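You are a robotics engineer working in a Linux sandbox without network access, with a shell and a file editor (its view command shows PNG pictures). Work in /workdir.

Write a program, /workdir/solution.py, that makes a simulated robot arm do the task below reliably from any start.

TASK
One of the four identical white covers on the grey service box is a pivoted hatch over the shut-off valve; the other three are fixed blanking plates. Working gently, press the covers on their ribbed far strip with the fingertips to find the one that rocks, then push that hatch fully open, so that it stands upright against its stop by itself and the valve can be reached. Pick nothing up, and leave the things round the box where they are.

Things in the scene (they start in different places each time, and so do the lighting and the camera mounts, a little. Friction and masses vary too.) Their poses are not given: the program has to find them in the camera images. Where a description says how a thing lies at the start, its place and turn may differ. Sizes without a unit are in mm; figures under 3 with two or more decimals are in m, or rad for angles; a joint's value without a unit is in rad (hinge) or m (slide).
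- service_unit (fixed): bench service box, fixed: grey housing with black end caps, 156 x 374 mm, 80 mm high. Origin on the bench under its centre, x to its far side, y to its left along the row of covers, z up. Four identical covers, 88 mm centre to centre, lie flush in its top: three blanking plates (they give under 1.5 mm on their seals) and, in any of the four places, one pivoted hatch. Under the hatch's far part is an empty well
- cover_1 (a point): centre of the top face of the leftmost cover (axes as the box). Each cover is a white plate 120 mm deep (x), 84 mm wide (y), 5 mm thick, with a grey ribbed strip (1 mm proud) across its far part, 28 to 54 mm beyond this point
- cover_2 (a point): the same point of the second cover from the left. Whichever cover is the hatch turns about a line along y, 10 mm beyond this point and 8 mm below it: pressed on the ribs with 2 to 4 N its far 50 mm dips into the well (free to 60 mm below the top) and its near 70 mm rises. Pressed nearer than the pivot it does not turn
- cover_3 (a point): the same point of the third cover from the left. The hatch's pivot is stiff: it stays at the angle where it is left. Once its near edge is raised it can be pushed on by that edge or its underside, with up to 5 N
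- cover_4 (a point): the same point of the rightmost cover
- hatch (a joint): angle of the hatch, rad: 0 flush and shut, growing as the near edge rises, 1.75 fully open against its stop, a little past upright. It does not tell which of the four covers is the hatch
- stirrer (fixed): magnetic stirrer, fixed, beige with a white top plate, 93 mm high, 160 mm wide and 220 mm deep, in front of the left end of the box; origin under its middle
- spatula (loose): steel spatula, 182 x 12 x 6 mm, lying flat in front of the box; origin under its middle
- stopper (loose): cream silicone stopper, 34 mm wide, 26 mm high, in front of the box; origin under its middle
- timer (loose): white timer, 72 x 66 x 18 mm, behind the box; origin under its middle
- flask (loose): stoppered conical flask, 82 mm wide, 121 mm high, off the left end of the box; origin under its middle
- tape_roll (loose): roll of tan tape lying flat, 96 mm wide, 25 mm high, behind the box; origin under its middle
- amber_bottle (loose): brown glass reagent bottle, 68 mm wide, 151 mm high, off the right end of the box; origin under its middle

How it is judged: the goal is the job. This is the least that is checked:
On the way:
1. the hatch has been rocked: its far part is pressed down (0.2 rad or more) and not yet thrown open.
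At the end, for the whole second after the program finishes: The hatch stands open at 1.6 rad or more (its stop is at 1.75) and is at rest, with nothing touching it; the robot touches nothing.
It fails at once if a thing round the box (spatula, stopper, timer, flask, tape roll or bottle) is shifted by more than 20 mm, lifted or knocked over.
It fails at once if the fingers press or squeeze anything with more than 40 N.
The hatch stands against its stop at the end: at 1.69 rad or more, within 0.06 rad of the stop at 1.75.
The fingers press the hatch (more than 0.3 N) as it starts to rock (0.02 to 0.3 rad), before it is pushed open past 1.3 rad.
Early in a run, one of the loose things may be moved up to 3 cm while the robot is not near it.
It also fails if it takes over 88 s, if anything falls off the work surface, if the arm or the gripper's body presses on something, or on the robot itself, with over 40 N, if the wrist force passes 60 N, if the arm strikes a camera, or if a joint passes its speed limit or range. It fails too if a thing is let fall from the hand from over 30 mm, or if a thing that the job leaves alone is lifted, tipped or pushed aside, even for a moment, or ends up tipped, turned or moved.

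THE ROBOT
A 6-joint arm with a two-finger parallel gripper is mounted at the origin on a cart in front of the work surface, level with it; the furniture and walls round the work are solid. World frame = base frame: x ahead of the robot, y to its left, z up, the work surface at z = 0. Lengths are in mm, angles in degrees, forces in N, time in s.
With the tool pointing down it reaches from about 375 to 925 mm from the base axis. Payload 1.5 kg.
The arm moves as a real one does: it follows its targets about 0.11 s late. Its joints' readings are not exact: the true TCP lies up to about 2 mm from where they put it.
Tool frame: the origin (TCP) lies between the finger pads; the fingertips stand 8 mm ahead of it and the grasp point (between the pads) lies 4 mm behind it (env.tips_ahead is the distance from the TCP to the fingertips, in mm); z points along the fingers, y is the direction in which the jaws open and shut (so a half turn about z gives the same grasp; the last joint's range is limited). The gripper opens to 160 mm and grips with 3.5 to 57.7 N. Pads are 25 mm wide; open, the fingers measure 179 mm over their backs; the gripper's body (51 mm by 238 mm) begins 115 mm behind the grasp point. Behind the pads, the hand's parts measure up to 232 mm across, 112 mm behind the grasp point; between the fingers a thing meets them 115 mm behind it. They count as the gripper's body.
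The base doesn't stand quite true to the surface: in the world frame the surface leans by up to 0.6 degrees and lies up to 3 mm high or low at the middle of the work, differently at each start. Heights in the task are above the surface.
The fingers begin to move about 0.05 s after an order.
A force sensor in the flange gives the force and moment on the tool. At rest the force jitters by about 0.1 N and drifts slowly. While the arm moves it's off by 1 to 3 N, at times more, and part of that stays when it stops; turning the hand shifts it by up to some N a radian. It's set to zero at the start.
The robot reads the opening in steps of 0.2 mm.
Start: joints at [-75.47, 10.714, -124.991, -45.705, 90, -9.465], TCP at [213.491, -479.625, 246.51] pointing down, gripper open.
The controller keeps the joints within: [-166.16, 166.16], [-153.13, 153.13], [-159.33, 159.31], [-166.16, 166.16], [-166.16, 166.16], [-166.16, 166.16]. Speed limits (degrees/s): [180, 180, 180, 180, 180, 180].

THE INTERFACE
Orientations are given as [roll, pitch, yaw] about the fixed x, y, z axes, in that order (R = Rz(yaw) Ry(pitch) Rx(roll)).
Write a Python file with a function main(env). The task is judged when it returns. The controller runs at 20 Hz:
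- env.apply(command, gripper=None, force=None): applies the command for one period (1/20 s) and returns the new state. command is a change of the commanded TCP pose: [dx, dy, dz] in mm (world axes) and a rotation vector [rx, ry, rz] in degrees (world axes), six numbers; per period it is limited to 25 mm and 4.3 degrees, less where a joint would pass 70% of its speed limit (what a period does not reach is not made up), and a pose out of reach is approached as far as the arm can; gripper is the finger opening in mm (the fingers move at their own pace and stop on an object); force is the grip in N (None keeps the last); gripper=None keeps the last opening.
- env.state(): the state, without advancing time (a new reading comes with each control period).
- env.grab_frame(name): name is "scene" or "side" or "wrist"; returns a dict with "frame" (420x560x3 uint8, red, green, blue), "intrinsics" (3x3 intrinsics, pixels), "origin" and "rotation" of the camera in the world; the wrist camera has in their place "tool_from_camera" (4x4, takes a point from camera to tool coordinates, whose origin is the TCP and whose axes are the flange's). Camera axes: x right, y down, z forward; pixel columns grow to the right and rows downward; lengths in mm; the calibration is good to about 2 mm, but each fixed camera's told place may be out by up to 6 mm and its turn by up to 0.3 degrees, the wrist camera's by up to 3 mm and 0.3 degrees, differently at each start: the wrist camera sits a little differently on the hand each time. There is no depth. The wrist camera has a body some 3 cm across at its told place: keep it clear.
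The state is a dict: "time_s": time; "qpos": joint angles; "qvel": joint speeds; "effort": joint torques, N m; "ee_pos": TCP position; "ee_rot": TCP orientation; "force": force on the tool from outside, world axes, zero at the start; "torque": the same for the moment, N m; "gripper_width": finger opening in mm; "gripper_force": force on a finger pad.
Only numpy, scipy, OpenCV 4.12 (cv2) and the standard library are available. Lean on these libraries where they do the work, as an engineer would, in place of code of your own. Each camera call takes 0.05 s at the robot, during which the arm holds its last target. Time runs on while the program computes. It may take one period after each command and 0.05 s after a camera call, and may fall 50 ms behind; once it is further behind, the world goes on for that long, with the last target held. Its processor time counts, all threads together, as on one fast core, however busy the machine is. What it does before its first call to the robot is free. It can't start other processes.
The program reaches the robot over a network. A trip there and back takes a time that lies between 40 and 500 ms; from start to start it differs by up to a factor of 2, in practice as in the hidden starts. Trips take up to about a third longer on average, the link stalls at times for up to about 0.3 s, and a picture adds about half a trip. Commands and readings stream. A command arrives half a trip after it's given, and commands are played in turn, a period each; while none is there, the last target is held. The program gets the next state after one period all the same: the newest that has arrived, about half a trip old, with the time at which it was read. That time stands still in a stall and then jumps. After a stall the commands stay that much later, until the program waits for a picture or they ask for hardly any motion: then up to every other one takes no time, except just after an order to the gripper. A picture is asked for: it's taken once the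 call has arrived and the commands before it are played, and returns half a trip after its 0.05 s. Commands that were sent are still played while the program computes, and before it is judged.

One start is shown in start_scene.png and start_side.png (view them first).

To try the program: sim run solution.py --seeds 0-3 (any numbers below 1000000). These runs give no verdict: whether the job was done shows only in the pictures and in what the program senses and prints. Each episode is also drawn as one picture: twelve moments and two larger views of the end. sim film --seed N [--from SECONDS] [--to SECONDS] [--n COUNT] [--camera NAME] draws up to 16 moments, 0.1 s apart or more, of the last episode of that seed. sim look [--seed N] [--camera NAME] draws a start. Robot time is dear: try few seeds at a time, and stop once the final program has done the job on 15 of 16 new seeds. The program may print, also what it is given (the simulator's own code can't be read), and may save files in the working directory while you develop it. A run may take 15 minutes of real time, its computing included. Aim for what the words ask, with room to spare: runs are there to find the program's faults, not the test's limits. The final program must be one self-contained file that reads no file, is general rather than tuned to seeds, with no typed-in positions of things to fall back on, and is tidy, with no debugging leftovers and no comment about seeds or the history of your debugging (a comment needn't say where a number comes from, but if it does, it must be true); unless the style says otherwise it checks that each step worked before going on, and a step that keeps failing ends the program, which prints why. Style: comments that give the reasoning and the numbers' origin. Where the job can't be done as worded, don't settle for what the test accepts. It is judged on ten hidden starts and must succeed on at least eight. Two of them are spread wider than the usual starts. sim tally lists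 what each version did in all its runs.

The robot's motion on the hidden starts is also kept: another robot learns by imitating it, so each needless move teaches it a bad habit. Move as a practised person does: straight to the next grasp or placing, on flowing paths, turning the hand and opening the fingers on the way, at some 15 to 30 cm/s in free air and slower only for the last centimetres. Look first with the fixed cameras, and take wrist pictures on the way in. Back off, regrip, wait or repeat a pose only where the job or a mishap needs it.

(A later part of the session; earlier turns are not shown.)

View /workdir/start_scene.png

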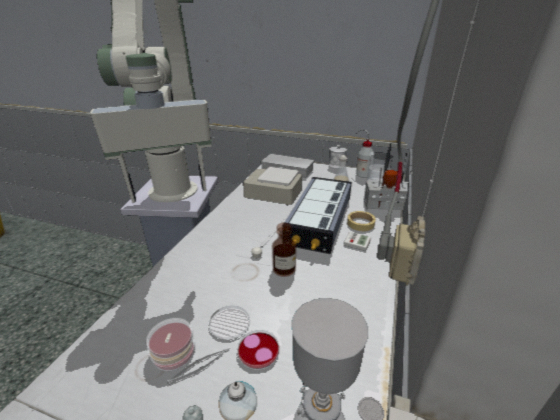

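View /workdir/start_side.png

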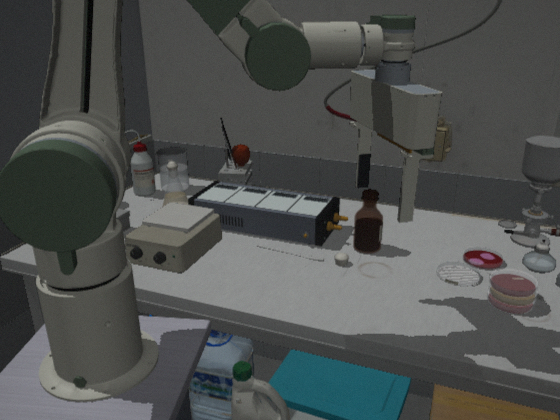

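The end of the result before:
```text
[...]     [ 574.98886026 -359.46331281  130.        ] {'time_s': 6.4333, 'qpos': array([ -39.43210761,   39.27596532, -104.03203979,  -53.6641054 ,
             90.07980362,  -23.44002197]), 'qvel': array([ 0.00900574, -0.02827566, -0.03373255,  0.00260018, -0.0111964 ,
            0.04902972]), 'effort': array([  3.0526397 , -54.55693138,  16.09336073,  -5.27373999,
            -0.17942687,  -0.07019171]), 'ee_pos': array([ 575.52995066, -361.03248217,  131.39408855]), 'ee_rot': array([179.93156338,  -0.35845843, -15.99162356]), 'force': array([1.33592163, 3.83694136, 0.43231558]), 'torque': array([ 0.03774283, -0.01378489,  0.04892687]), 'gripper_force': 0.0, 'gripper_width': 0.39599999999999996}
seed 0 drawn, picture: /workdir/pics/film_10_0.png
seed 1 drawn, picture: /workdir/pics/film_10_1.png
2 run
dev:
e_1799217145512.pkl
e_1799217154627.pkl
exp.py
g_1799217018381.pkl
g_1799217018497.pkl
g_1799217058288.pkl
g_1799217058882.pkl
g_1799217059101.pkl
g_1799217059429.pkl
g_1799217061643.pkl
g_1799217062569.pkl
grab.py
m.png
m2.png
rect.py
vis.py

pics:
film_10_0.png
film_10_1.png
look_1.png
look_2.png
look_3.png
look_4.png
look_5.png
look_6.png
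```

```bash
cd /workdir; cat > dev/an.py <<'E'
import pickle,glob,numpy as np,cv2
np.set_printoptions(precision=2,suppress=True,linewidth=200)
rows=[]
for f in sorted(glob.glob('dev/e_*.pkl')):
    b,fr,log,pics=pickle.load(open(f,'rb'))
    print(f,b[:4])
    for i,(p,s) in enumerate(log):
        if (i<130 and i%4==0) or (i%12==0) or (abs(s['force'][2])>1.2 and i%2==0): print(i,round(s['time_s'],3),p,s['ee_pos']-p,s['ee_pos'][2].round(2),s['force'],s['ee_rot'][1].round(2),s['gripper_width'].__round__(1))
    for q in pics: print(q[1]['time_s'],q[1]['ee_pos'],q[2]['ee_pos'],q[3],q[0].keys())
    im=[q[0]['frame'][...,::-1] for q in pics]; im+=[im[0]*0]*(4-len(im)); rows.append(np.hstack(im))
cv2.imwrite('dev/m.png',np.vstack(rows))
E
python3 dev/an.py
```

View /workdir/dev/m.png

View /workdir/pics/film_10_0.png

```text
dev/e_1799217145512.pkl (0.6379522085189819, 531.0, -273.0, np.float64(-0.4363323129985824))
0 1.125 [ 213.03 -477.6   242.5 ] [-0.03 -0.01  0.  ] 242.5 [-0.12 -0.15 -0.02] 0.64 160.0
4 1.325 [ 215.58 -477.03  242.14] [-2.57 -0.58  0.37] 242.51 [ 0.02 -0.19 -0.08] 0.63 159.8
8 1.525 [ 226.13 -474.66  240.65] [-12.82  -3.01   1.98] 242.63 [-0.72  0.02  0.09] 0.6 126.3
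12 1.725 [ 247.34 -469.91  237.65] [-27.1   -7.75   7.16] 244.81 [-0.87  0.77 -0.62] 0.12 85.9
16 1.917 [ 279.02 -462.82  233.16] [-43.12 -11.65  10.17] 243.33 [-0.42  0.03  0.11] -0.02 46.9
20 2.125 [ 318.87 -453.9   227.52] [-54.7  -14.34  11.72] 239.24 [-2.53  0.29 -0.37] -0.09 5.7
24 2.325 [ 363.14 -443.99  221.25] [-62.49 -15.99  12.65] 233.91 [-1.93  0.86  0.15] -0.15 0.4
28 2.525 [ 407.42 -434.08  214.98] [-64.06 -16.2   12.61] 227.6 [-3.8  -0.22  0.  ] -0.21 0.4
32 2.725 [ 447.26 -425.16  209.34] [-59.02 -14.96  11.6 ] 220.95 [-2.48  0.71 -1.84] -0.3 0.4
36 2.925 [ 478.95 -418.07  204.86] [-48.03 -12.64   9.99] 214.85 [-2.12 -0.36 -0.69] -0.45 0.4
40 3.125 [ 500.16 -413.32  201.86] [-34.39  -9.33   7.92] 209.78 [-3.88 -0.16 -0.99] -0.48 0.4
44 3.325 [ 510.71 -410.96  200.36] [-19.4   -6.41   6.43] 206.79 [-3.44 -1.34 -0.57] -0.58 0.4
48 3.525 [ 513.26 -410.39  200.  ] [-6.4  -3.51  4.69] 204.69 [-4.02 -0.24 -0.92] -0.6 0.4
52 4.075 [ 513.28 -410.38  200.  ] [ 0.27 -2.2   4.16] 204.16 [-5.04 -0.62 -0.31] -0.64 0.4
56 4.267 [ 513.28 -410.38  200.  ] [ 0.39 -2.08  4.01] 204.01 [-4.77 -0.59 -0.41] -0.63 0.4
60 4.475 [ 513.28 -410.38  200.  ] [ 0.45 -2.04  4.  ] 204.0 [-4.78 -0.28 -0.67] -0.63 0.4
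64 4.675 [ 513.28 -410.38  200.  ] [ 0.46 -2.04  4.  ] 204.0 [-4.92 -0.44 -0.76] -0.63 0.4
68 4.875 [ 513.28 -410.38  195.95] [ 0.48 -2.02  8.06] 204.0 [-4.89 -0.67 -0.55] -0.63 0.4
72 5.075 [ 513.28 -410.38  177.78] [ 0.58 -2.1  25.68] 203.45 [-4.84 -0.92 -0.47] -0.63 0.4
76 5.275 [ 513.28 -410.38  152.22] [ 1.21 -2.73 41.28] 193.5 [-4.61 -1.26  0.36] -0.78 0.4
80 5.467 [ 513.28 -410.38  134.05] [ 0.33 -1.87 35.27] 169.32 [-5.15 -0.4   0.25] -0.56 0.4
84 5.675 [ 513.28 -410.38  130.  ] [-0.21 -1.36 13.68] 143.68 [-3.83 -0.73  0.  ] -0.41 0.4
88 6.217 [ 513.28 -410.38  130.  ] [ 0.71 -2.23  4.31] 134.31 [-4.46 -0.38 -0.33] -0.68 0.4
92 6.425 [ 513.28 -410.38  130.  ] [ 0.59 -2.13  4.17] 134.17 [-4.59 -0.21 -0.78] -0.66 0.4
96 6.625 [ 513.28 -410.38  130.  ] [ 0.56 -2.1   4.15] 134.15 [-4.69 -0.17 -0.35] -0.66 0.4
100 6.817 [ 513.28 -410.38  129.97] [ 0.56 -2.09  4.17] 134.14 [-4.31 -0.05 -0.58] -0.66 0.4
104 7.025 [ 513.28 -410.38  126.89] [ 0.56 -2.08  7.25] 134.14 [-4.37 -0.02 -0.6 ] -0.66 0.4
108 7.225 [ 513.28 -410.38  117.79] [ 0.69 -2.16 15.88] 133.67 [-4.37  0.05 -0.06] -0.69 0.4
112 7.425 [ 513.28 -410.38  107.06] [ 0.6  -2.1  19.69] 126.75 [-4.94 -0.34 -0.1 ] -0.66 0.4
116 7.625 [ 513.28 -410.38  100.8 ] [ 0.33 -1.84 14.47] 115.27 [-4.59 -0.28 -0.9 ] -0.58 0.4
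120 7.825 [ 513.28 -410.38  100.  ] [ 0.18 -1.73  6.35] 106.35 [-4.47 -0.45 -0.44] -0.55 0.4
124 8.017 [ 513.28 -410.38  100.  ] [ 0.47 -2.01  4.05] 104.05 [-4.45 -0.83  0.22] -0.62 0.4
128 8.217 [ 513.28 -410.38  100.  ] [ 0.58 -2.12  4.17] 104.17 [-4.56 -0.57  0.22] -0.66 0.4
132 8.425 [ 513.28 -410.38  100.  ] [ 0.55 -2.08  4.16] 104.16 [-4.51 -0.66  0.14] -0.65 0.4
144 9.025 [ 513.28 -410.38   99.  ] [ 0.49 -2.01  4.6 ] 103.6 [-4.73 -0.94  0.38] -0.63 0.4
156 9.625 [ 513.28 -410.38   97.8 ] [ 0.52 -2.05  4.63] 102.43 [-4.4  -0.74  0.52] -0.64 0.4
168 10.225 [ 513.28 -410.38   96.6 ] [ 0.49 -2.01  4.6 ] 101.2 [-4.7  -0.78  0.58] -0.64 0.4
180 10.817 [ 513.28 -410.38   95.4 ] [ 0.49 -2.02  4.62] 100.02 [-4.6  -0.8   0.47] -0.64 0.4
192 11.425 [ 513.28 -410.38   94.2 ] [ 0.48 -2.03  4.6 ] 98.8 [-4.68 -0.86 -0.15] -0.63 0.4
204 12.025 [ 513.28 -410.38   93.  ] [ 0.48 -2.03  4.6 ] 97.6 [-4.49 -0.87 -0.35] -0.63 0.4
216 12.625 [ 513.28 -410.38   91.8 ] [ 0.48 -2.03  4.6 ] 96.4 [-4.32 -0.38  0.04] -0.63 0.4
228 13.225 [ 513.28 -410.38   90.6 ] [ 0.48 -2.02  4.6 ] 95.2 [-4.37 -0.83  0.27] -0.63 0.4
240 13.825 [ 513.28 -410.38   89.4 ] [ 0.48 -2.03  4.61] 94.01 [-4.56 -0.65  0.21] -0.63 0.4
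252 14.417 [ 513.28 -410.38   88.2 ] [ 0.48 -2.03  4.62] 92.82 [-4.65 -0.23  0.48] -0.64 0.4
264 15.025 [ 513.28 -410.38   87.  ] [ 0.48 -2.03  4.61] 91.61 [-4.71 -0.77  0.09] -0.63 0.4
276 15.617 [ 513.28 -410.38   85.8 ] [ 0.48 -2.02  4.62] 90.42 [-4.34 -1.08  0.34] -0.63 0.4
284 16.025 [ 513.28 -410.38   85.  ] [ 0.5  -2.05  4.73] 89.73 [-5.23  0.07  1.86] -0.64 0.4
286 16.125 [ 513.28 -410.38   84.8 ] [ 0.51 -2.06  4.79] 89.59 [-5.73  0.91  2.48] -0.65 0.4
288 16.217 [ 513.28 -410.38   84.6 ] [ 0.52 -2.07  4.86] 89.46 [-6.51  1.3   3.87] -0.65 0.4
290 16.325 [ 513.28 -410.38   84.4 ] [ 0.53 -2.07  4.88] 89.28 [-7.37  1.85  5.23] -0.65 0.4
292 16.4 [ 513.28 -410.38   84.2 ] [ 0.53 -2.08  4.95] 89.15 [-8.02  2.14  5.94] -0.65 0.4
294 16.525 [ 513.28 -410.38   84.  ] [ 0.54 -2.1   5.02] 89.02 [-8.62  3.53  7.96] -0.66 0.4
296 16.983 [ 513.28 -410.38   84.  ] [ 0.58 -2.13  4.94] 88.94 [-11.01   6.12  13.06] -0.69 0.4
298 17.083 [ 513.28 -410.38   84.  ] [ 0.58 -2.13  4.94] 88.94 [-11.19   6.01  12.88] -0.69 0.4
300 17.175 [ 513.28 -410.38   84.  ] [ 0.58 -2.12  4.94] 88.94 [-11.26   6.09  12.77] -0.69 0.4
302 17.275 [ 513.28 -410.38   84.  ] [ 0.58 -2.13  4.94] 88.94 [-11.28   6.2   12.66] -0.69 0.4
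304 17.383 [ 513.28 -410.38   84.  ] [ 0.58 -2.12  4.94] 88.94 [-11.09   5.93  12.89] -0.69 0.4
306 17.483 [ 513.28 -410.38   84.  ] [ 0.57 -2.13  4.94] 88.94 [-11.38   6.01  12.51] -0.69 0.4
308 17.583 [ 513.28 -410.38   84.  ] [ 0.58 -2.13  4.94] 88.94 [-11.46   5.99  12.87] -0.69 0.4
310 17.683 [ 513.28 -410.38   84.03] [ 0.58 -2.12  4.91] 88.94 [-11.57   6.08  12.74] -0.69 0.4
312 17.783 [ 513.28 -410.38   84.69] [ 0.58 -2.12  4.25] 88.94 [-11.31   5.9   12.73] -0.69 0.4
314 17.875 [ 513.28 -410.38   86.69] [ 0.58 -2.13  2.26] 88.95 [-11.35   5.94  12.61] -0.69 0.4
316 17.983 [ 513.28 -410.38   90.11] [ 0.58 -2.13 -1.17] 88.94 [-11.41   6.03  12.58] -0.69 0.4
318 18.083 [ 513.28 -410.38   94.58] [ 0.56 -2.11 -5.59] 88.99 [-9.63  4.53  9.43] -0.69 0.4
322 18.283 [ 513.28 -410.38  103.89] [ -0.41  -1.07 -11.8 ] 92.09 [-3.82 -0.63 -1.48] -0.44 0.4
324 18.383 [ 513.28 -410.38  107.31] [-0.12 -1.42 -9.89] 97.42 [-3.8  -0.16  0.34] -0.53 0.4
336 18.983 [ 522.03 -391.63  107.65] [ -8.42 -20.62   6.1 ] 113.75 [-4.36 -1.04 -1.01] -0.61 0.4
348 19.583 [ 550.43 -330.72  100.01] [ -7.45 -19.92   7.1 ] 107.11 [-3.73 -0.07 -0.53] -0.69 0.4
360 20.183 [ 550.47 -330.63  100.  ] [ 0.5  -2.38  4.19] 104.19 [-4.65 -0.54 -0.07] -0.66 0.4
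372 20.783 [ 550.47 -330.63   99.2 ] [ 0.37 -2.24  4.63] 103.83 [-4.66 -0.84 -0.25] -0.64 0.4
384 21.383 [ 550.47 -330.63   98.  ] [ 0.48 -2.01  4.6 ] 102.6 [-4.79 -0.38  0.07] -0.63 0.4
396 21.983 [ 550.47 -330.63   96.8 ] [ 0.49 -2.    4.6 ] 101.4 [-4.63 -0.21  0.16] -0.64 0.4
408 22.575 [ 550.47 -330.63   95.6 ] [ 0.5  -2.    4.63] 100.23 [-4.59 -0.05  0.17] -0.64 0.4
420 23.183 [ 550.47 -330.63   94.4 ] [ 0.5 -2.   4.6] 99.0 [-4.81 -0.51  0.04] -0.64 0.4
432 23.775 [ 550.47 -330.63   93.2 ] [ 0.5  -2.01  4.63] 97.83 [-4.6  -0.59  0.32] -0.64 0.4
444 24.383 [ 550.47 -330.63   92.  ] [ 0.5  -2.01  4.61] 96.61 [-4.36 -1.1  -0.08] -0.64 0.4
456 24.983 [ 550.47 -330.63   90.8 ] [ 0.49 -2.    4.6 ] 95.4 [-4.7  -0.56  0.28] -0.64 0.4
468 25.583 [ 550.47 -330.63   89.6 ] [ 0.5 -2.   4.6] 94.2 [-4.24 -0.52 -0.12] -0.64 0.4
480 26.175 [ 550.47 -330.63   88.4 ] [ 0.5  -2.    4.62] 93.02 [-4.53 -0.58  0.4 ] -0.64 0.4
492 26.783 [ 550.47 -330.63   87.2 ] [ 0.5  -2.01  4.61] 91.81 [-4.58 -1.35  0.23] -0.64 0.4
504 27.383 [ 550.47 -330.63   86.  ] [ 0.58 -2.07  4.96] 90.96 [-4.48 -0.73 -0.02] -0.65 0.4
508 27.583 [ 550.47 -330.63   85.6 ] [ 0.53 -2.03  4.64] 90.24 [-4.97 -0.12  1.52] -0.64 0.4
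510 27.683 [ 550.47 -330.63   85.4 ] [ 0.53 -2.03  4.73] 90.13 [-5.52  0.2   1.82] -0.65 0.4
512 27.783 [ 550.47 -330.63   85.2 ] [ 0.54 -2.04  4.79] 89.99 [-6.15  0.77  3.14] -0.65 0.4
514 27.883 [ 550.47 -330.63   85.  ] [ 0.56 -2.05  4.84] 89.84 [-6.89  1.08  3.98] -0.66 0.4
516 27.983 [ 550.47 -330.63   84.8 ] [ 0.56 -2.06  4.87] 89.67 [-7.83  1.29  5.35] -0.66 0.4
518 28.075 [ 550.47 -330.63   84.6 ] [ 0.57 -2.05  4.92] 89.52 [-8.14  1.91  6.95] -0.66 0.4
520 28.525 [ 550.47 -330.63   84.6 ] [ 0.61 -2.09  4.79] 89.39 [-11.14   4.16  11.62] -0.7 0.4
522 28.633 [ 550.47 -330.63   84.6 ] [ 0.6  -2.09  4.78] 89.38 [-10.99   4.13  11.7 ] -0.69 0.4
524 28.733 [ 550.47 -330.63   84.6 ] [ 0.6  -2.08  4.78] 89.38 [-11.03   4.3   11.49] -0.69 0.4
526 28.833 [ 550.47 -330.63   84.6 ] [ 0.61 -2.09  4.79] 89.39 [-10.9    4.28  11.52] -0.7 0.4
528 28.933 [ 550.47 -330.63   84.6 ] [ 0.6  -2.09  4.79] 89.39 [-11.09   4.19  11.5 ] -0.7 0.4
530 29.033 [ 550.47 -330.63   84.6 ] [ 0.61 -2.09  4.79] 89.39 [-11.08   4.01  11.69] -0.7 0.4
532 29.133 [ 550.47 -330.63   84.6 ] [ 0.61 -2.09  4.79] 89.39 [-11.37   4.07  11.81] -0.7 0.4
534 29.225 [ 550.47 -330.63   84.63] [ 0.61 -2.09  4.76] 89.39 [-11.39   3.9   11.43] -0.7 0.4
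536 29.333 [ 550.47 -330.63   85.28] [ 0.61 -2.09  4.11] 89.39 [-11.23   4.02  11.75] -0.7 0.4
538 29.425 [ 550.47 -330.63   87.23] [ 0.61 -2.08  2.16] 89.39 [-11.15   4.35  11.62] -0.7 0.4
540 29.533 [ 550.47 -330.63   90.57] [ 0.6  -2.09 -1.18] 89.39 [-11.21   4.27  11.48] -0.7 0.4
542 29.633 [ 550.47 -330.63   94.93] [ 0.59 -2.07 -5.49] 89.44 [-9.34  2.76  8.17] -0.69 0.4
552 30.133 [ 550.47 -330.63  109.97] [ 0.55 -2.03 -1.72] 108.25 [-4.93 -0.21  0.16] -0.67 0.4
3.9167 [ 513.43 -412.61  204.11] [ 513.74 -412.42  204.  ] [ 513.28 -410.38  200.  ] dict_keys(['frame', 'intrinsics', 'tool_from_camera'])
6.025 [ 514.18 -412.82  134.56] [ 513.85 -412.47  134.14] [ 513.28 -410.38  130.  ] dict_keys(['frame', 'intrinsics', 'tool_from_camera'])
16.8833 [ 513.86 -412.51   88.94] [ 513.85 -412.5    88.94] [ 513.28 -410.38   84.  ] dict_keys(['frame', 'intrinsics', 'tool_from_camera'])
28.4333 [ 551.08 -332.72   89.39] [ 551.08 -332.72   89.39] [ 550.47 -330.63   84.6 ] dict_keys(['frame', 'intrinsics', 'tool_from_camera'])
dev/e_1799217154627.pkl (0.7007536888122559, 571.0, -221.0, np.float64(-0.2792526803190927))
0 0.975 [ 213.09 -478.11  245.3 ] [-0.03 -0.01  0.  ] 245.3 [-0.06 -0.05 -0.23] 0.33 160.0
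4 1.183 [ 216.16 -477.11  244.92] [-3.1  -1.02  0.39] 245.31 [-0.08  0.29  0.17] 0.33 151.7
8 1.375 [ 228.88 -472.93  243.32] [-13.98  -5.18   2.55] 245.87 [-0.22  0.51  0.53] 0.18 114.6
12 1.575 [ 254.45 -464.55  240.12] [-28.95 -10.89   4.99] 245.12 [-0.59  0.81 -0.74] 0.02 74.1
16 1.775 [ 292.63 -452.03  235.34] [-43.91 -15.98   6.72] 242.07 [-1.26  0.75 -0.1 ] -0.01 33.5
18 1.875 [ 315.67 -444.48  232.46] [-50.52 -18.15   7.5 ] 239.97 [0.14 1.18 1.49] -0.02 13.1
20 1.983 [ 340.66 -436.29  229.33] [-54.43 -19.38   7.93] 237.26 [-0.52  0.48  0.62] -0.03 1.4
24 2.183 [ 394.03 -418.79  222.65] [-61.26 -21.51   8.6 ] 231.25 [ 1.29  1.92 -0.39] -0.05 0.4
26 2.275 [ 421.06 -409.93  219.27] [-64.58 -22.52   8.89] 228.16 [2.02 1.66 1.26] -0.06 0.4
28 2.383 [ 447.4  -401.29  215.97] [-61.87 -21.54   8.37] 224.34 [1.18 2.31 0.51] -0.08 0.4
32 2.583 [ 495.42 -385.55  209.96] [-55.85 -19.79   7.61] 217.57 [ 1.83  3.29 -0.17] -0.2 0.4
36 2.775 [ 533.61 -373.03  205.18] [-46.69 -16.4    5.89] 211.07 [0.9  2.6  1.34] -0.2 0.4
40 2.975 [ 559.17 -364.65  201.98] [-31.68 -11.11   3.46] 205.44 [ 0.68  3.07 -0.4 ] -0.2 0.4
44 3.183 [ 571.89 -360.48  200.39] [-15.5   -5.68   1.37] 201.76 [ 1.76  3.33 -0.25] -0.2 0.4
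48 3.375 [ 574.96 -359.47  200.  ] [-4.51 -2.85  1.26] 201.27 [ 1.54  3.59 -0.17] -0.31 0.4
52 3.842 [ 574.99 -359.46  200.  ] [ 0.15 -1.72  1.31] 201.31 [ 1.77  3.81 -0.44] -0.34 0.4
56 4.033 [ 574.99 -359.46  200.  ] [ 0.33 -1.57  1.25] 201.25 [ 1.61  3.63 -0.36] -0.33 0.4
60 4.233 [ 574.99 -359.46  200.  ] [ 0.4  -1.51  1.2 ] 201.2 [ 1.68  3.53 -0.24] -0.33 0.4
64 4.433 [ 574.99 -359.46  200.  ] [ 0.42 -1.51  1.21] 201.21 [ 1.63  3.91 -0.34] -0.33 0.4
68 4.642 [ 574.99 -359.46  195.95] [ 0.42 -1.52  5.26] 201.21 [ 1.51  3.85 -0.33] -0.33 0.4
72 4.842 [ 574.99 -359.46  177.78] [ 1.29 -2.16 21.66] 199.44 [2.13 3.6  1.23] -0.46 0.4
76 5.033 [ 574.99 -359.46  152.22] [ 0.77 -1.75 30.83] 183.05 [1.44 3.19 1.45] -0.38 0.4
80 5.242 [ 574.99 -359.46  134.05] [-0.12 -1.06 21.2 ] 155.26 [ 1.93  4.3  -0.98] -0.16 0.4
84 5.433 [ 574.99 -359.46  130.  ] [ 0.01 -1.22  6.9 ] 136.9 [ 1.86  2.87 -0.69] -0.2 0.4
88 5.883 [ 574.99 -359.46  130.  ] [ 0.72 -1.7   1.6 ] 131.6 [1.45 3.39 0.27] -0.38 0.4
92 6.083 [ 574.99 -359.46  130.  ] [ 0.61 -1.61  1.47] 131.47 [1.47 3.21 0.46] -0.37 0.4
96 6.292 [ 574.99 -359.46  130.  ] [ 0.56 -1.58  1.41] 131.41 [1.18 3.59 0.2 ] -0.36 0.4
100 6.483 [ 574.99 -359.46  129.97] [ 0.53 -1.58  1.43] 131.39 [1.25 3.48 0.18] -0.36 0.4
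104 6.683 [ 574.99 -359.46  126.89] [ 0.52 -1.57  4.49] 131.38 [1.12 3.37 0.03] -0.36 0.4
108 6.892 [ 574.99 -359.46  117.79] [ 0.65 -1.67 11.82] 129.61 [1.59 3.22 0.46] -0.38 0.4
112 7.092 [ 574.99 -359.46  107.06] [ 0.41 -1.48 13.64] 120.7 [1.6  3.54 0.42] -0.32 0.4
116 7.283 [ 574.99 -359.46  100.8 ] [ 0.17 -1.3   8.92] 109.72 [1.82 2.72 0.04] -0.27 0.4
120 7.483 [ 574.99 -359.46  100.  ] [ 0.18 -1.31  2.29] 102.29 [1.45 3.66 0.29] -0.27 0.4
124 7.683 [ 574.99 -359.46  100.  ] [ 0.56 -1.59  1.4 ] 101.4 [1.82 3.12 0.75] -0.35 0.4
128 7.883 [ 574.99 -359.46  100.  ] [ 0.6  -1.62  1.44] 101.44 [1.96 3.42 0.67] -0.36 0.4
132 8.083 [ 574.99 -359.46  100.  ] [ 0.49 -1.54  1.33] 101.33 [2.27 3.23 0.89] -0.35 0.4
144 8.692 [ 574.99 -359.46   99.  ] [ 0.46 -1.52  1.73] 100.73 [1.82 3.3  0.71] -0.33 0.4
156 9.283 [ 574.99 -359.46   97.8 ] [ 0.47 -1.53  1.73] 99.53 [1.93 3.72 0.66] -0.34 0.4
168 9.883 [ 574.99 -359.46   96.6 ] [ 0.47 -1.52  1.73] 98.33 [1.62 3.48 0.82] -0.34 0.4
180 10.492 [ 574.99 -359.46   95.4 ] [ 0.46 -1.52  1.7 ] 97.1 [1.87 3.37 0.61] -0.34 0.4
192 11.092 [ 574.99 -359.46   94.2 ] [ 0.47 -1.52  1.71] 95.91 [2.13 3.36 0.39] -0.34 0.4
204 11.683 [ 574.99 -359.46   93.  ] [ 0.46 -1.52  1.71] 94.71 [2.16 2.88 0.13] -0.33 0.4
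216 12.283 [ 574.99 -359.46   91.8 ] [ 0.45 -1.5   1.7 ] 93.5 [2.1  3.05 0.41] -0.33 0.4
228 12.892 [ 574.99 -359.46   90.6 ] [ 0.44 -1.5   1.68] 92.28 [1.9  3.34 0.7 ] -0.33 0.4
240 13.483 [ 574.99 -359.46   89.4 ] [ 0.42 -1.49  1.67] 91.07 [1.89 3.33 0.94] -0.33 0.4
252 14.083 [ 574.99 -359.46   88.2 ] [ 0.4  -1.47  1.66] 89.86 [2.02 3.87 0.66] -0.33 0.4
264 14.683 [ 574.99 -359.46   87.  ] [ 0.47 -1.53  1.72] 88.72 [1.76 3.83 0.38] -0.34 0.4
276 15.283 [ 574.99 -359.46   85.8 ] [ 0.45 -1.51  1.7 ] 87.5 [1.59 3.37 0.05] -0.33 0.4
282 15.583 [ 574.99 -359.46   85.2 ] [ 0.47 -1.53  1.83] 87.03 [0.8  3.48 1.67] -0.34 0.4
284 15.692 [ 574.99 -359.46   85.  ] [ 0.48 -1.53  1.88] 86.88 [0.61 4.34 2.58] -0.35 0.4
286 15.783 [ 574.99 -359.46   84.8 ] [ 0.49 -1.54  1.94] 86.74 [-0.57  4.85  3.42] -0.35 0.4
288 15.883 [ 574.99 -359.46   84.6 ] [ 0.49 -1.55  1.98] 86.58 [-1.24  5.38  4.88] -0.35 0.4
290 15.983 [ 574.99 -359.46   84.4 ] [ 0.49 -1.55  2.01] 86.41 [-1.93  5.95  6.11] -0.35 0.4
292 16.083 [ 574.99 -359.46   84.2 ] [ 0.5  -1.56  2.09] 86.29 [-2.86  6.48  7.9 ] -0.35 0.4
294 16.433 [ 574.99 -359.46   84.2 ] [ 0.52 -1.57  2.05] 86.25 [-5.36  8.37 11.82] -0.37 0.4
296 16.533 [ 574.99 -359.46   84.2 ] [ 0.52 -1.58  2.05] 86.25 [-5.31  8.6  11.64] -0.38 0.4
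298 16.633 [ 574.99 -359.46   84.2 ] [ 0.52 -1.57  2.04] 86.24 [-5.24  8.35 11.54] -0.37 0.4
300 16.742 [ 574.99 -359.46   84.2 ] [ 0.52 -1.57  2.04] 86.24 [-5.15  8.46 11.85] -0.37 0.4
302 16.833 [ 574.99 -359.46   84.2 ] [ 0.52 -1.57  2.05] 86.25 [-5.42  8.3  11.43] -0.37 0.4
304 16.933 [ 574.99 -359.46   84.2 ] [ 0.52 -1.57  2.04] 86.24 [-5.29  8.41 11.58] -0.37 0.4
306 17.042 [ 574.99 -359.46   84.2 ] [ 0.52 -1.58  2.05] 86.25 [-5.59  8.09 11.57] -0.37 0.4
308 17.133 [ 574.99 -359.46   84.23] [ 0.52 -1.57  2.01] 86.24 [-5.63  8.27 11.88] -0.37 0.4
310 17.242 [ 574.99 -359.46   84.89] [ 0.52 -1.58  1.36] 86.24 [-5.22  8.49 11.56] -0.37 0.4
312 17.333 [ 574.99 -359.46   86.87] [ 0.52 -1.57 -0.63] 86.24 [-5.73  8.46 11.61] -0.37 0.4
314 17.442 [ 574.99 -359.46   90.27] [ 0.52 -1.57 -4.02] 86.25 [-5.06  8.09 11.21] -0.37 0.4
316 17.533 [ 574.99 -359.46   94.7 ] [ 0.46 -1.53 -7.97] 86.73 [0.69 4.28 3.24] -0.35 0.4
324 17.933 [ 574.99 -359.46  109.31] [ 0.42 -1.48 -5.46] 103.85 [ 1.68  4.31 -0.06] -0.36 0.4
336 18.542 [ 584.86 -325.05  105.93] [ -7.67 -30.27   4.6 ] 110.53 [1.04 2.14 0.79] -0.34 0.4
348 19.133 [ 599.24 -274.87  100.  ] [-0.34 -4.94  1.98] 101.98 [ 1.78  3.25 -0.05] -0.35 0.4
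360 19.742 [ 599.24 -274.87  100.  ] [ 0.32 -1.88  1.34] 101.34 [1.47 2.65 0.19] -0.34 0.4
372 20.333 [ 599.24 -274.87   99.  ] [ 0.34 -1.52  1.62] 100.62 [ 1.6   3.05 -0.38] -0.32 0.4
384 20.933 [ 599.24 -274.87   97.8 ] [ 0.37 -1.47  1.64] 99.44 [1.81 2.67 0.06] -0.32 0.4
396 21.542 [ 599.24 -274.87   96.6 ] [ 0.38 -1.48  1.64] 98.24 [1.92 3.15 0.39] -0.33 0.4
408 22.133 [ 599.24 -274.87   95.4 ] [ 0.38 -1.49  1.65] 97.05 [2.   3.5  0.24] -0.33 0.4
420 22.742 [ 599.24 -274.87   94.2 ] [ 0.4  -1.47  1.64] 95.84 [1.84 3.22 0.53] -0.33 0.4
432 23.342 [ 599.24 -274.87   93.  ] [ 0.39 -1.46  1.63] 94.63 [1.5  3.6  0.81] -0.33 0.4
444 23.942 [ 599.24 -274.87   91.8 ] [ 0.4  -1.47  1.64] 93.44 [2.64 3.68 0.34] -0.33 0.4
456 24.542 [ 599.24 -274.87   90.6 ] [ 0.47 -1.51  1.71] 92.31 [2.06 3.5  0.29] -0.34 0.4
468 25.133 [ 599.24 -274.87   89.4 ] [ 0.47 -1.51  1.71] 91.11 [1.96 3.92 0.56] -0.34 0.4
480 25.742 [ 599.24 -274.87   88.2 ] [ 0.44 -1.49  1.68] 89.88 [2.16 3.55 0.48] -0.33 0.4
492 26.342 [ 599.24 -274.87   87.  ] [ 0.41 -1.5   1.66] 88.66 [2.28 3.79 0.36] -0.33 0.4
504 26.933 [ 599.24 -274.87   85.8 ] [ 0.38 -1.47  1.64] 87.44 [1.97 3.21 0.41] -0.32 0.4
508 27.133 [ 599.24 -274.87   85.4 ] [ 0.42 -1.5   1.72] 87.12 [1.54 3.51 1.41] -0.33 0.4
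510 27.242 [ 599.24 -274.87   85.2 ] [ 0.45 -1.51  1.87] 87.07 [0.21 4.43 3.02] -0.34 0.4
512 27.333 [ 599.24 -274.87   85.  ] [ 0.5  -1.53  1.92] 86.92 [0.35 4.06 2.98] -0.35 0.4
514 27.433 [ 599.24 -274.87   84.8 ] [ 0.57 -1.56  1.93] 86.73 [0.38 4.23 3.02] -0.36 0.4
516 27.542 [ 599.24 -274.87   84.6 ] [ 0.64 -1.59  1.94] 86.54 [1.06 4.21 3.2 ] -0.37 0.4
518 27.642 [ 599.24 -274.87   84.4 ] [ 0.7  -1.61  1.96] 86.36 [0.96 4.15 3.11] -0.38 0.4
520 27.733 [ 599.24 -274.87   84.2 ] [ 0.76 -1.62  2.01] 86.21 [0.86 3.96 3.48] -0.39 0.4
522 27.833 [ 599.24 -274.87   84.  ] [ 0.81 -1.64  2.04] 86.04 [1.43 4.09 3.79] -0.39 0.4
524 27.942 [ 599.24 -274.87   83.8 ] [ 0.87 -1.66  2.06] 85.86 [1.7  4.23 3.89] -0.4 0.4
526 28.042 [ 599.24 -274.87   83.6 ] [ 0.91 -1.67  2.1 ] 85.7 [2.1  3.87 4.01] -0.41 0.4
528 28.142 [ 599.24 -274.87   83.4 ] [ 0.96 -1.68  2.15] 85.55 [2.65 3.44 4.23] -0.42 0.4
530 28.233 [ 599.24 -274.87   83.2 ] [ 1.  -1.7  2.2] 85.4 [3.08 3.48 4.05] -0.43 0.4
532 28.333 [ 599.24 -274.87   83.  ] [ 1.03 -1.71  2.22] 85.22 [3.68 2.96 4.16] -0.43 0.4
534 28.433 [ 599.24 -274.87   82.8 ] [ 1.07 -1.72  2.26] 85.06 [3.57 2.75 4.22] -0.44 0.4
536 28.542 [ 599.24 -274.87   82.6 ] [ 1.1  -1.74  2.27] 84.87 [4.19 2.28 4.75] -0.44 0.4
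538 28.642 [ 599.24 -274.87   82.4 ] [ 1.15 -1.75  2.3 ] 84.7 [4.98 2.25 4.69] -0.45 0.4
540 28.742 [ 599.24 -274.87   82.2 ] [ 1.18 -1.76  2.32] 84.52 [5.16 2.62 4.88] -0.45 0.4
542 28.842 [ 599.24 -274.87   82.  ] [ 1.2  -1.77  2.35] 84.35 [5.75 2.19 5.02] -0.46 0.4
544 28.933 [ 599.24 -274.87   81.8 ] [ 1.23 -1.77  2.39] 84.19 [6.51 2.13 5.03] -0.46 0.4
546 29.042 [ 599.24 -274.87   81.6 ] [ 1.25 -1.78  2.39] 83.99 [7.08 2.   5.16] -0.47 0.4
548 29.142 [ 599.24 -274.87   81.4 ] [ 1.29 -1.79  2.41] 83.81 [7.36 2.05 4.99] -0.47 0.4
550 29.233 [ 599.24 -274.87   81.2 ] [ 1.32 -1.8   2.45] 83.65 [7.57 1.76 5.03] -0.48 0.4
552 29.333 [ 599.24 -274.87   81.  ] [ 1.36 -1.81  2.48] 83.48 [7.38 1.66 5.01] -0.48 0.4
554 29.433 [ 599.24 -274.87   80.8 ] [ 1.39 -1.82  2.5 ] 83.3 [7.61 2.05 5.02] -0.49 0.4
556 29.533 [ 599.24 -274.87   80.6 ] [ 1.42 -1.83  2.52] 83.12 [7.95 1.9  5.17] -0.49 0.4
558 29.642 [ 599.24 -274.87   80.4 ] [ 1.45 -1.85  2.53] 82.93 [7.65 1.86 5.1 ] -0.5 0.4
560 29.733 [ 599.24 -274.87   80.2 ] [ 1.49 -1.86  2.57] 82.77 [7.65 1.87 5.06] -0.5 0.4
562 29.833 [ 599.24 -274.87   80.  ] [ 1.51 -1.88  2.59] 82.59 [7.6  1.72 5.03] -0.51 0.4
564 29.942 [ 599.24 -274.87   79.8 ] [ 1.54 -1.88  2.59] 82.39 [7.79 1.67 5.1 ] -0.51 0.4
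566 30.033 [ 599.24 -274.87   79.6 ] [ 1.57 -1.89  2.62] 82.22 [7.75 1.63 4.9 ] -0.52 0.4
568 30.142 [ 599.24 -274.87   79.4 ] [ 1.59 -1.89  2.62] 82.02 [7.62 1.42 4.98] -0.52 0.4
570 30.242 [ 599.24 -274.87   79.2 ] [ 1.61 -1.91  2.63] 81.83 [7.98 1.97 4.68] -0.52 0.4
572 30.333 [ 599.24 -274.87   79.  ] [ 1.64 -1.91  2.66] 81.66 [7.7  1.54 4.83] -0.53 0.4
574 30.442 [ 599.24 -274.87   78.8 ] [ 1.65 -1.91  2.65] 81.45 [8.47 1.8  4.88] -0.53 0.4
576 30.533 [ 599.24 -274.87   78.6 ] [ 1.67 -1.92  2.68] 81.28 [8.29 1.92 4.57] -0.53 0.4
578 30.633 [ 599.24 -274.87   78.4 ] [ 1.68 -1.92  2.68] 81.08 [8.74 1.5  4.59] -0.53 0.4
580 30.733 [ 599.24 -274.87   78.2 ] [ 1.7  -1.93  2.68] 80.88 [8.38 1.94 4.45] -0.54 0.4
582 30.833 [ 599.24 -274.87   78.  ] [ 1.72 -1.94  2.69] 80.69 [8.74 1.54 4.59] -0.54 0.4
584 30.942 [ 599.24 -274.87   77.8 ] [ 1.73 -1.94  2.68] 80.48 [8.7  1.7  3.99] -0.54 0.4
586 31.042 [ 599.24 -274.87   77.6 ] [ 1.74 -1.94  2.68] 80.28 [8.54 1.35 4.27] -0.54 0.4
588 31.133 [ 599.24 -274.87   77.4 ] [ 1.74 -1.94  2.69] 80.09 [8.81 1.55 4.31] -0.54 0.4
590 31.233 [ 599.24 -274.87   77.2 ] [ 1.74 -1.94  2.68] 79.88 [8.54 1.35 4.15] -0.54 0.4
592 31.333 [ 599.24 -274.87   77.  ] [ 1.74 -1.94  2.67] 79.67 [8.72 1.27 3.71] -0.54 0.4
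594 31.433 [ 599.24 -274.87   76.8 ] [ 1.75 -1.94  2.66] 79.46 [8.79 0.93 4.29] -0.54 0.4
596 31.542 [ 599.24 -274.87   76.6 ] [ 1.74 -1.95  2.63] 79.23 [8.9  0.96 3.91] -0.54 0.4
598 31.642 [ 599.24 -274.87   76.4 ] [ 1.73 -1.95  2.62] 79.02 [8.72 1.09 3.91] -0.54 0.4
600 31.733 [ 599.24 -274.87   76.2 ] [ 1.73 -1.94  2.62] 78.82 [8.21 0.99 4.09] -0.54 0.4
602 31.842 [ 599.24 -274.87   76.  ] [ 1.72 -1.93  2.59] 78.59 [8.47 0.86 3.97] -0.53 0.4
604 31.933 [ 599.24 -274.87   75.8 ] [ 1.71 -1.94  2.59] 78.39 [8.66 1.08 3.53] -0.53 0.4
606 32.042 [ 599.24 -274.87   75.6 ] [ 1.7  -1.93  2.55] 78.15 [8.81 0.93 3.65] -0.53 0.4
608 32.133 [ 599.24 -274.87   75.4 ] [ 1.69 -1.93  2.54] 77.94 [8.61 0.91 3.47] -0.52 0.4
610 32.233 [ 599.24 -274.87   75.2 ] [ 1.67 -1.92  2.51] 77.71 [8.53 0.73 3.62] -0.52 0.4
612 32.333 [ 599.24 -274.87   75.  ] [ 1.65 -1.91  2.49] 77.49 [8.74 0.87 3.31] -0.52 0.4
614 32.442 [ 599.24 -274.87   74.8 ] [ 1.62 -1.91  2.44] 77.24 [8.48 0.9  3.21] -0.51 0.4
616 32.533 [ 599.24 -274.87   74.6 ] [ 1.6  -1.9   2.43] 77.03 [8.33 0.94 3.21] -0.51 0.4
618 32.633 [ 599.24 -274.87   74.4 ] [ 1.57 -1.89  2.39] 76.79 [8.41 0.69 3.11] -0.5 0.4
620 32.733 [ 599.24 -274.87   74.2 ] [ 1.55 -1.88  2.37] 76.57 [8.25 0.47 3.09] -0.5 0.4
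622 32.833 [ 599.24 -274.87   74.  ] [ 1.5  -1.86  2.32] 76.32 [8.44 0.85 2.87] -0.49 0.4
624 33.2 [ 599.24 -274.87   73.9 ] [ 1.36 -1.81  1.66] 75.56 [8.64 0.24 2.64] -0.47 0.4
626 33.3 [ 599.24 -274.87   73.9 ] [ 1.36 -1.81  1.66] 75.56 [8.68 0.62 2.58] -0.47 0.4
628 33.392 [ 599.24 -274.87   73.9 ] [ 1.36 -1.81  1.66] 75.56 [8.65 0.43 2.54] -0.47 0.4
630 33.492 [ 599.24 -274.87   73.9 ] [ 1.36 -1.82  1.67] 75.57 [8.49 0.47 2.51] -0.47 0.4
632 33.592 [ 599.24 -274.87   73.9 ] [ 1.37 -1.82  1.67] 75.57 [8.52 0.56 2.5 ] -0.47 0.4
634 33.7 [ 599.24 -274.87   73.9 ] [ 1.36 -1.82  1.67] 75.57 [8.38 0.6  2.5 ] -0.47 0.4
636 33.792 [ 599.24 -274.87   73.9 ] [ 1.36 -1.82  1.67] 75.57 [8.7  0.49 2.48] -0.47 0.4
638 33.9 [ 599.24 -274.87   73.9 ] [ 1.36 -1.81  1.66] 75.56 [8.58 0.56 2.6 ] -0.47 0.4
640 34.0 [ 599.24 -274.87   74.21] [ 1.36 -1.82  1.35] 75.56 [8.66 0.51 2.61] -0.47 0.4
642 34.092 [ 599.24 -274.87   75.99] [ 1.37 -1.82 -0.42] 75.57 [8.41 0.22 2.54] -0.47 0.4
644 34.2 [ 599.24 -274.87   79.79] [ 1.36 -1.82 -4.22] 75.57 [8.35 0.43 2.35] -0.47 0.4
646 34.3 [ 599.24 -274.87   85.36] [ 1.08 -1.68 -9.53] 75.83 [8.35 0.06 1.45] -0.41 0.4
648 34.4 [ 599.24 -274.87   91.95] [ -0.56  -0.94 -14.64] 77.31 [ 5.54  1.76 -0.14] -0.12 0.4
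3.6833 [ 575.06 -361.2   201.27] [ 575.41 -360.98  201.21] [ 574.99 -359.46  200.  ] dict_keys(['frame', 'intrinsics', 'tool_from_camera'])
5.6917 [ 575.76 -361.21  131.68] [ 575.53 -361.03  131.39] [ 574.99 -359.46  130.  ] dict_keys(['frame', 'intrinsics', 'tool_from_camera'])
16.3333 [ 575.51 -361.03   86.24] [ 575.51 -361.04   86.24] [ 574.99 -359.46   84.2 ] dict_keys(['frame', 'intrinsics', 'tool_from_camera'])
33.15 [ 600.62 -276.69   75.59] [ 600.61 -276.69   75.56] [ 599.24 -274.87   73.9 ] dict_keys(['frame', 'intrinsics', 'tool_from_camera'])
```

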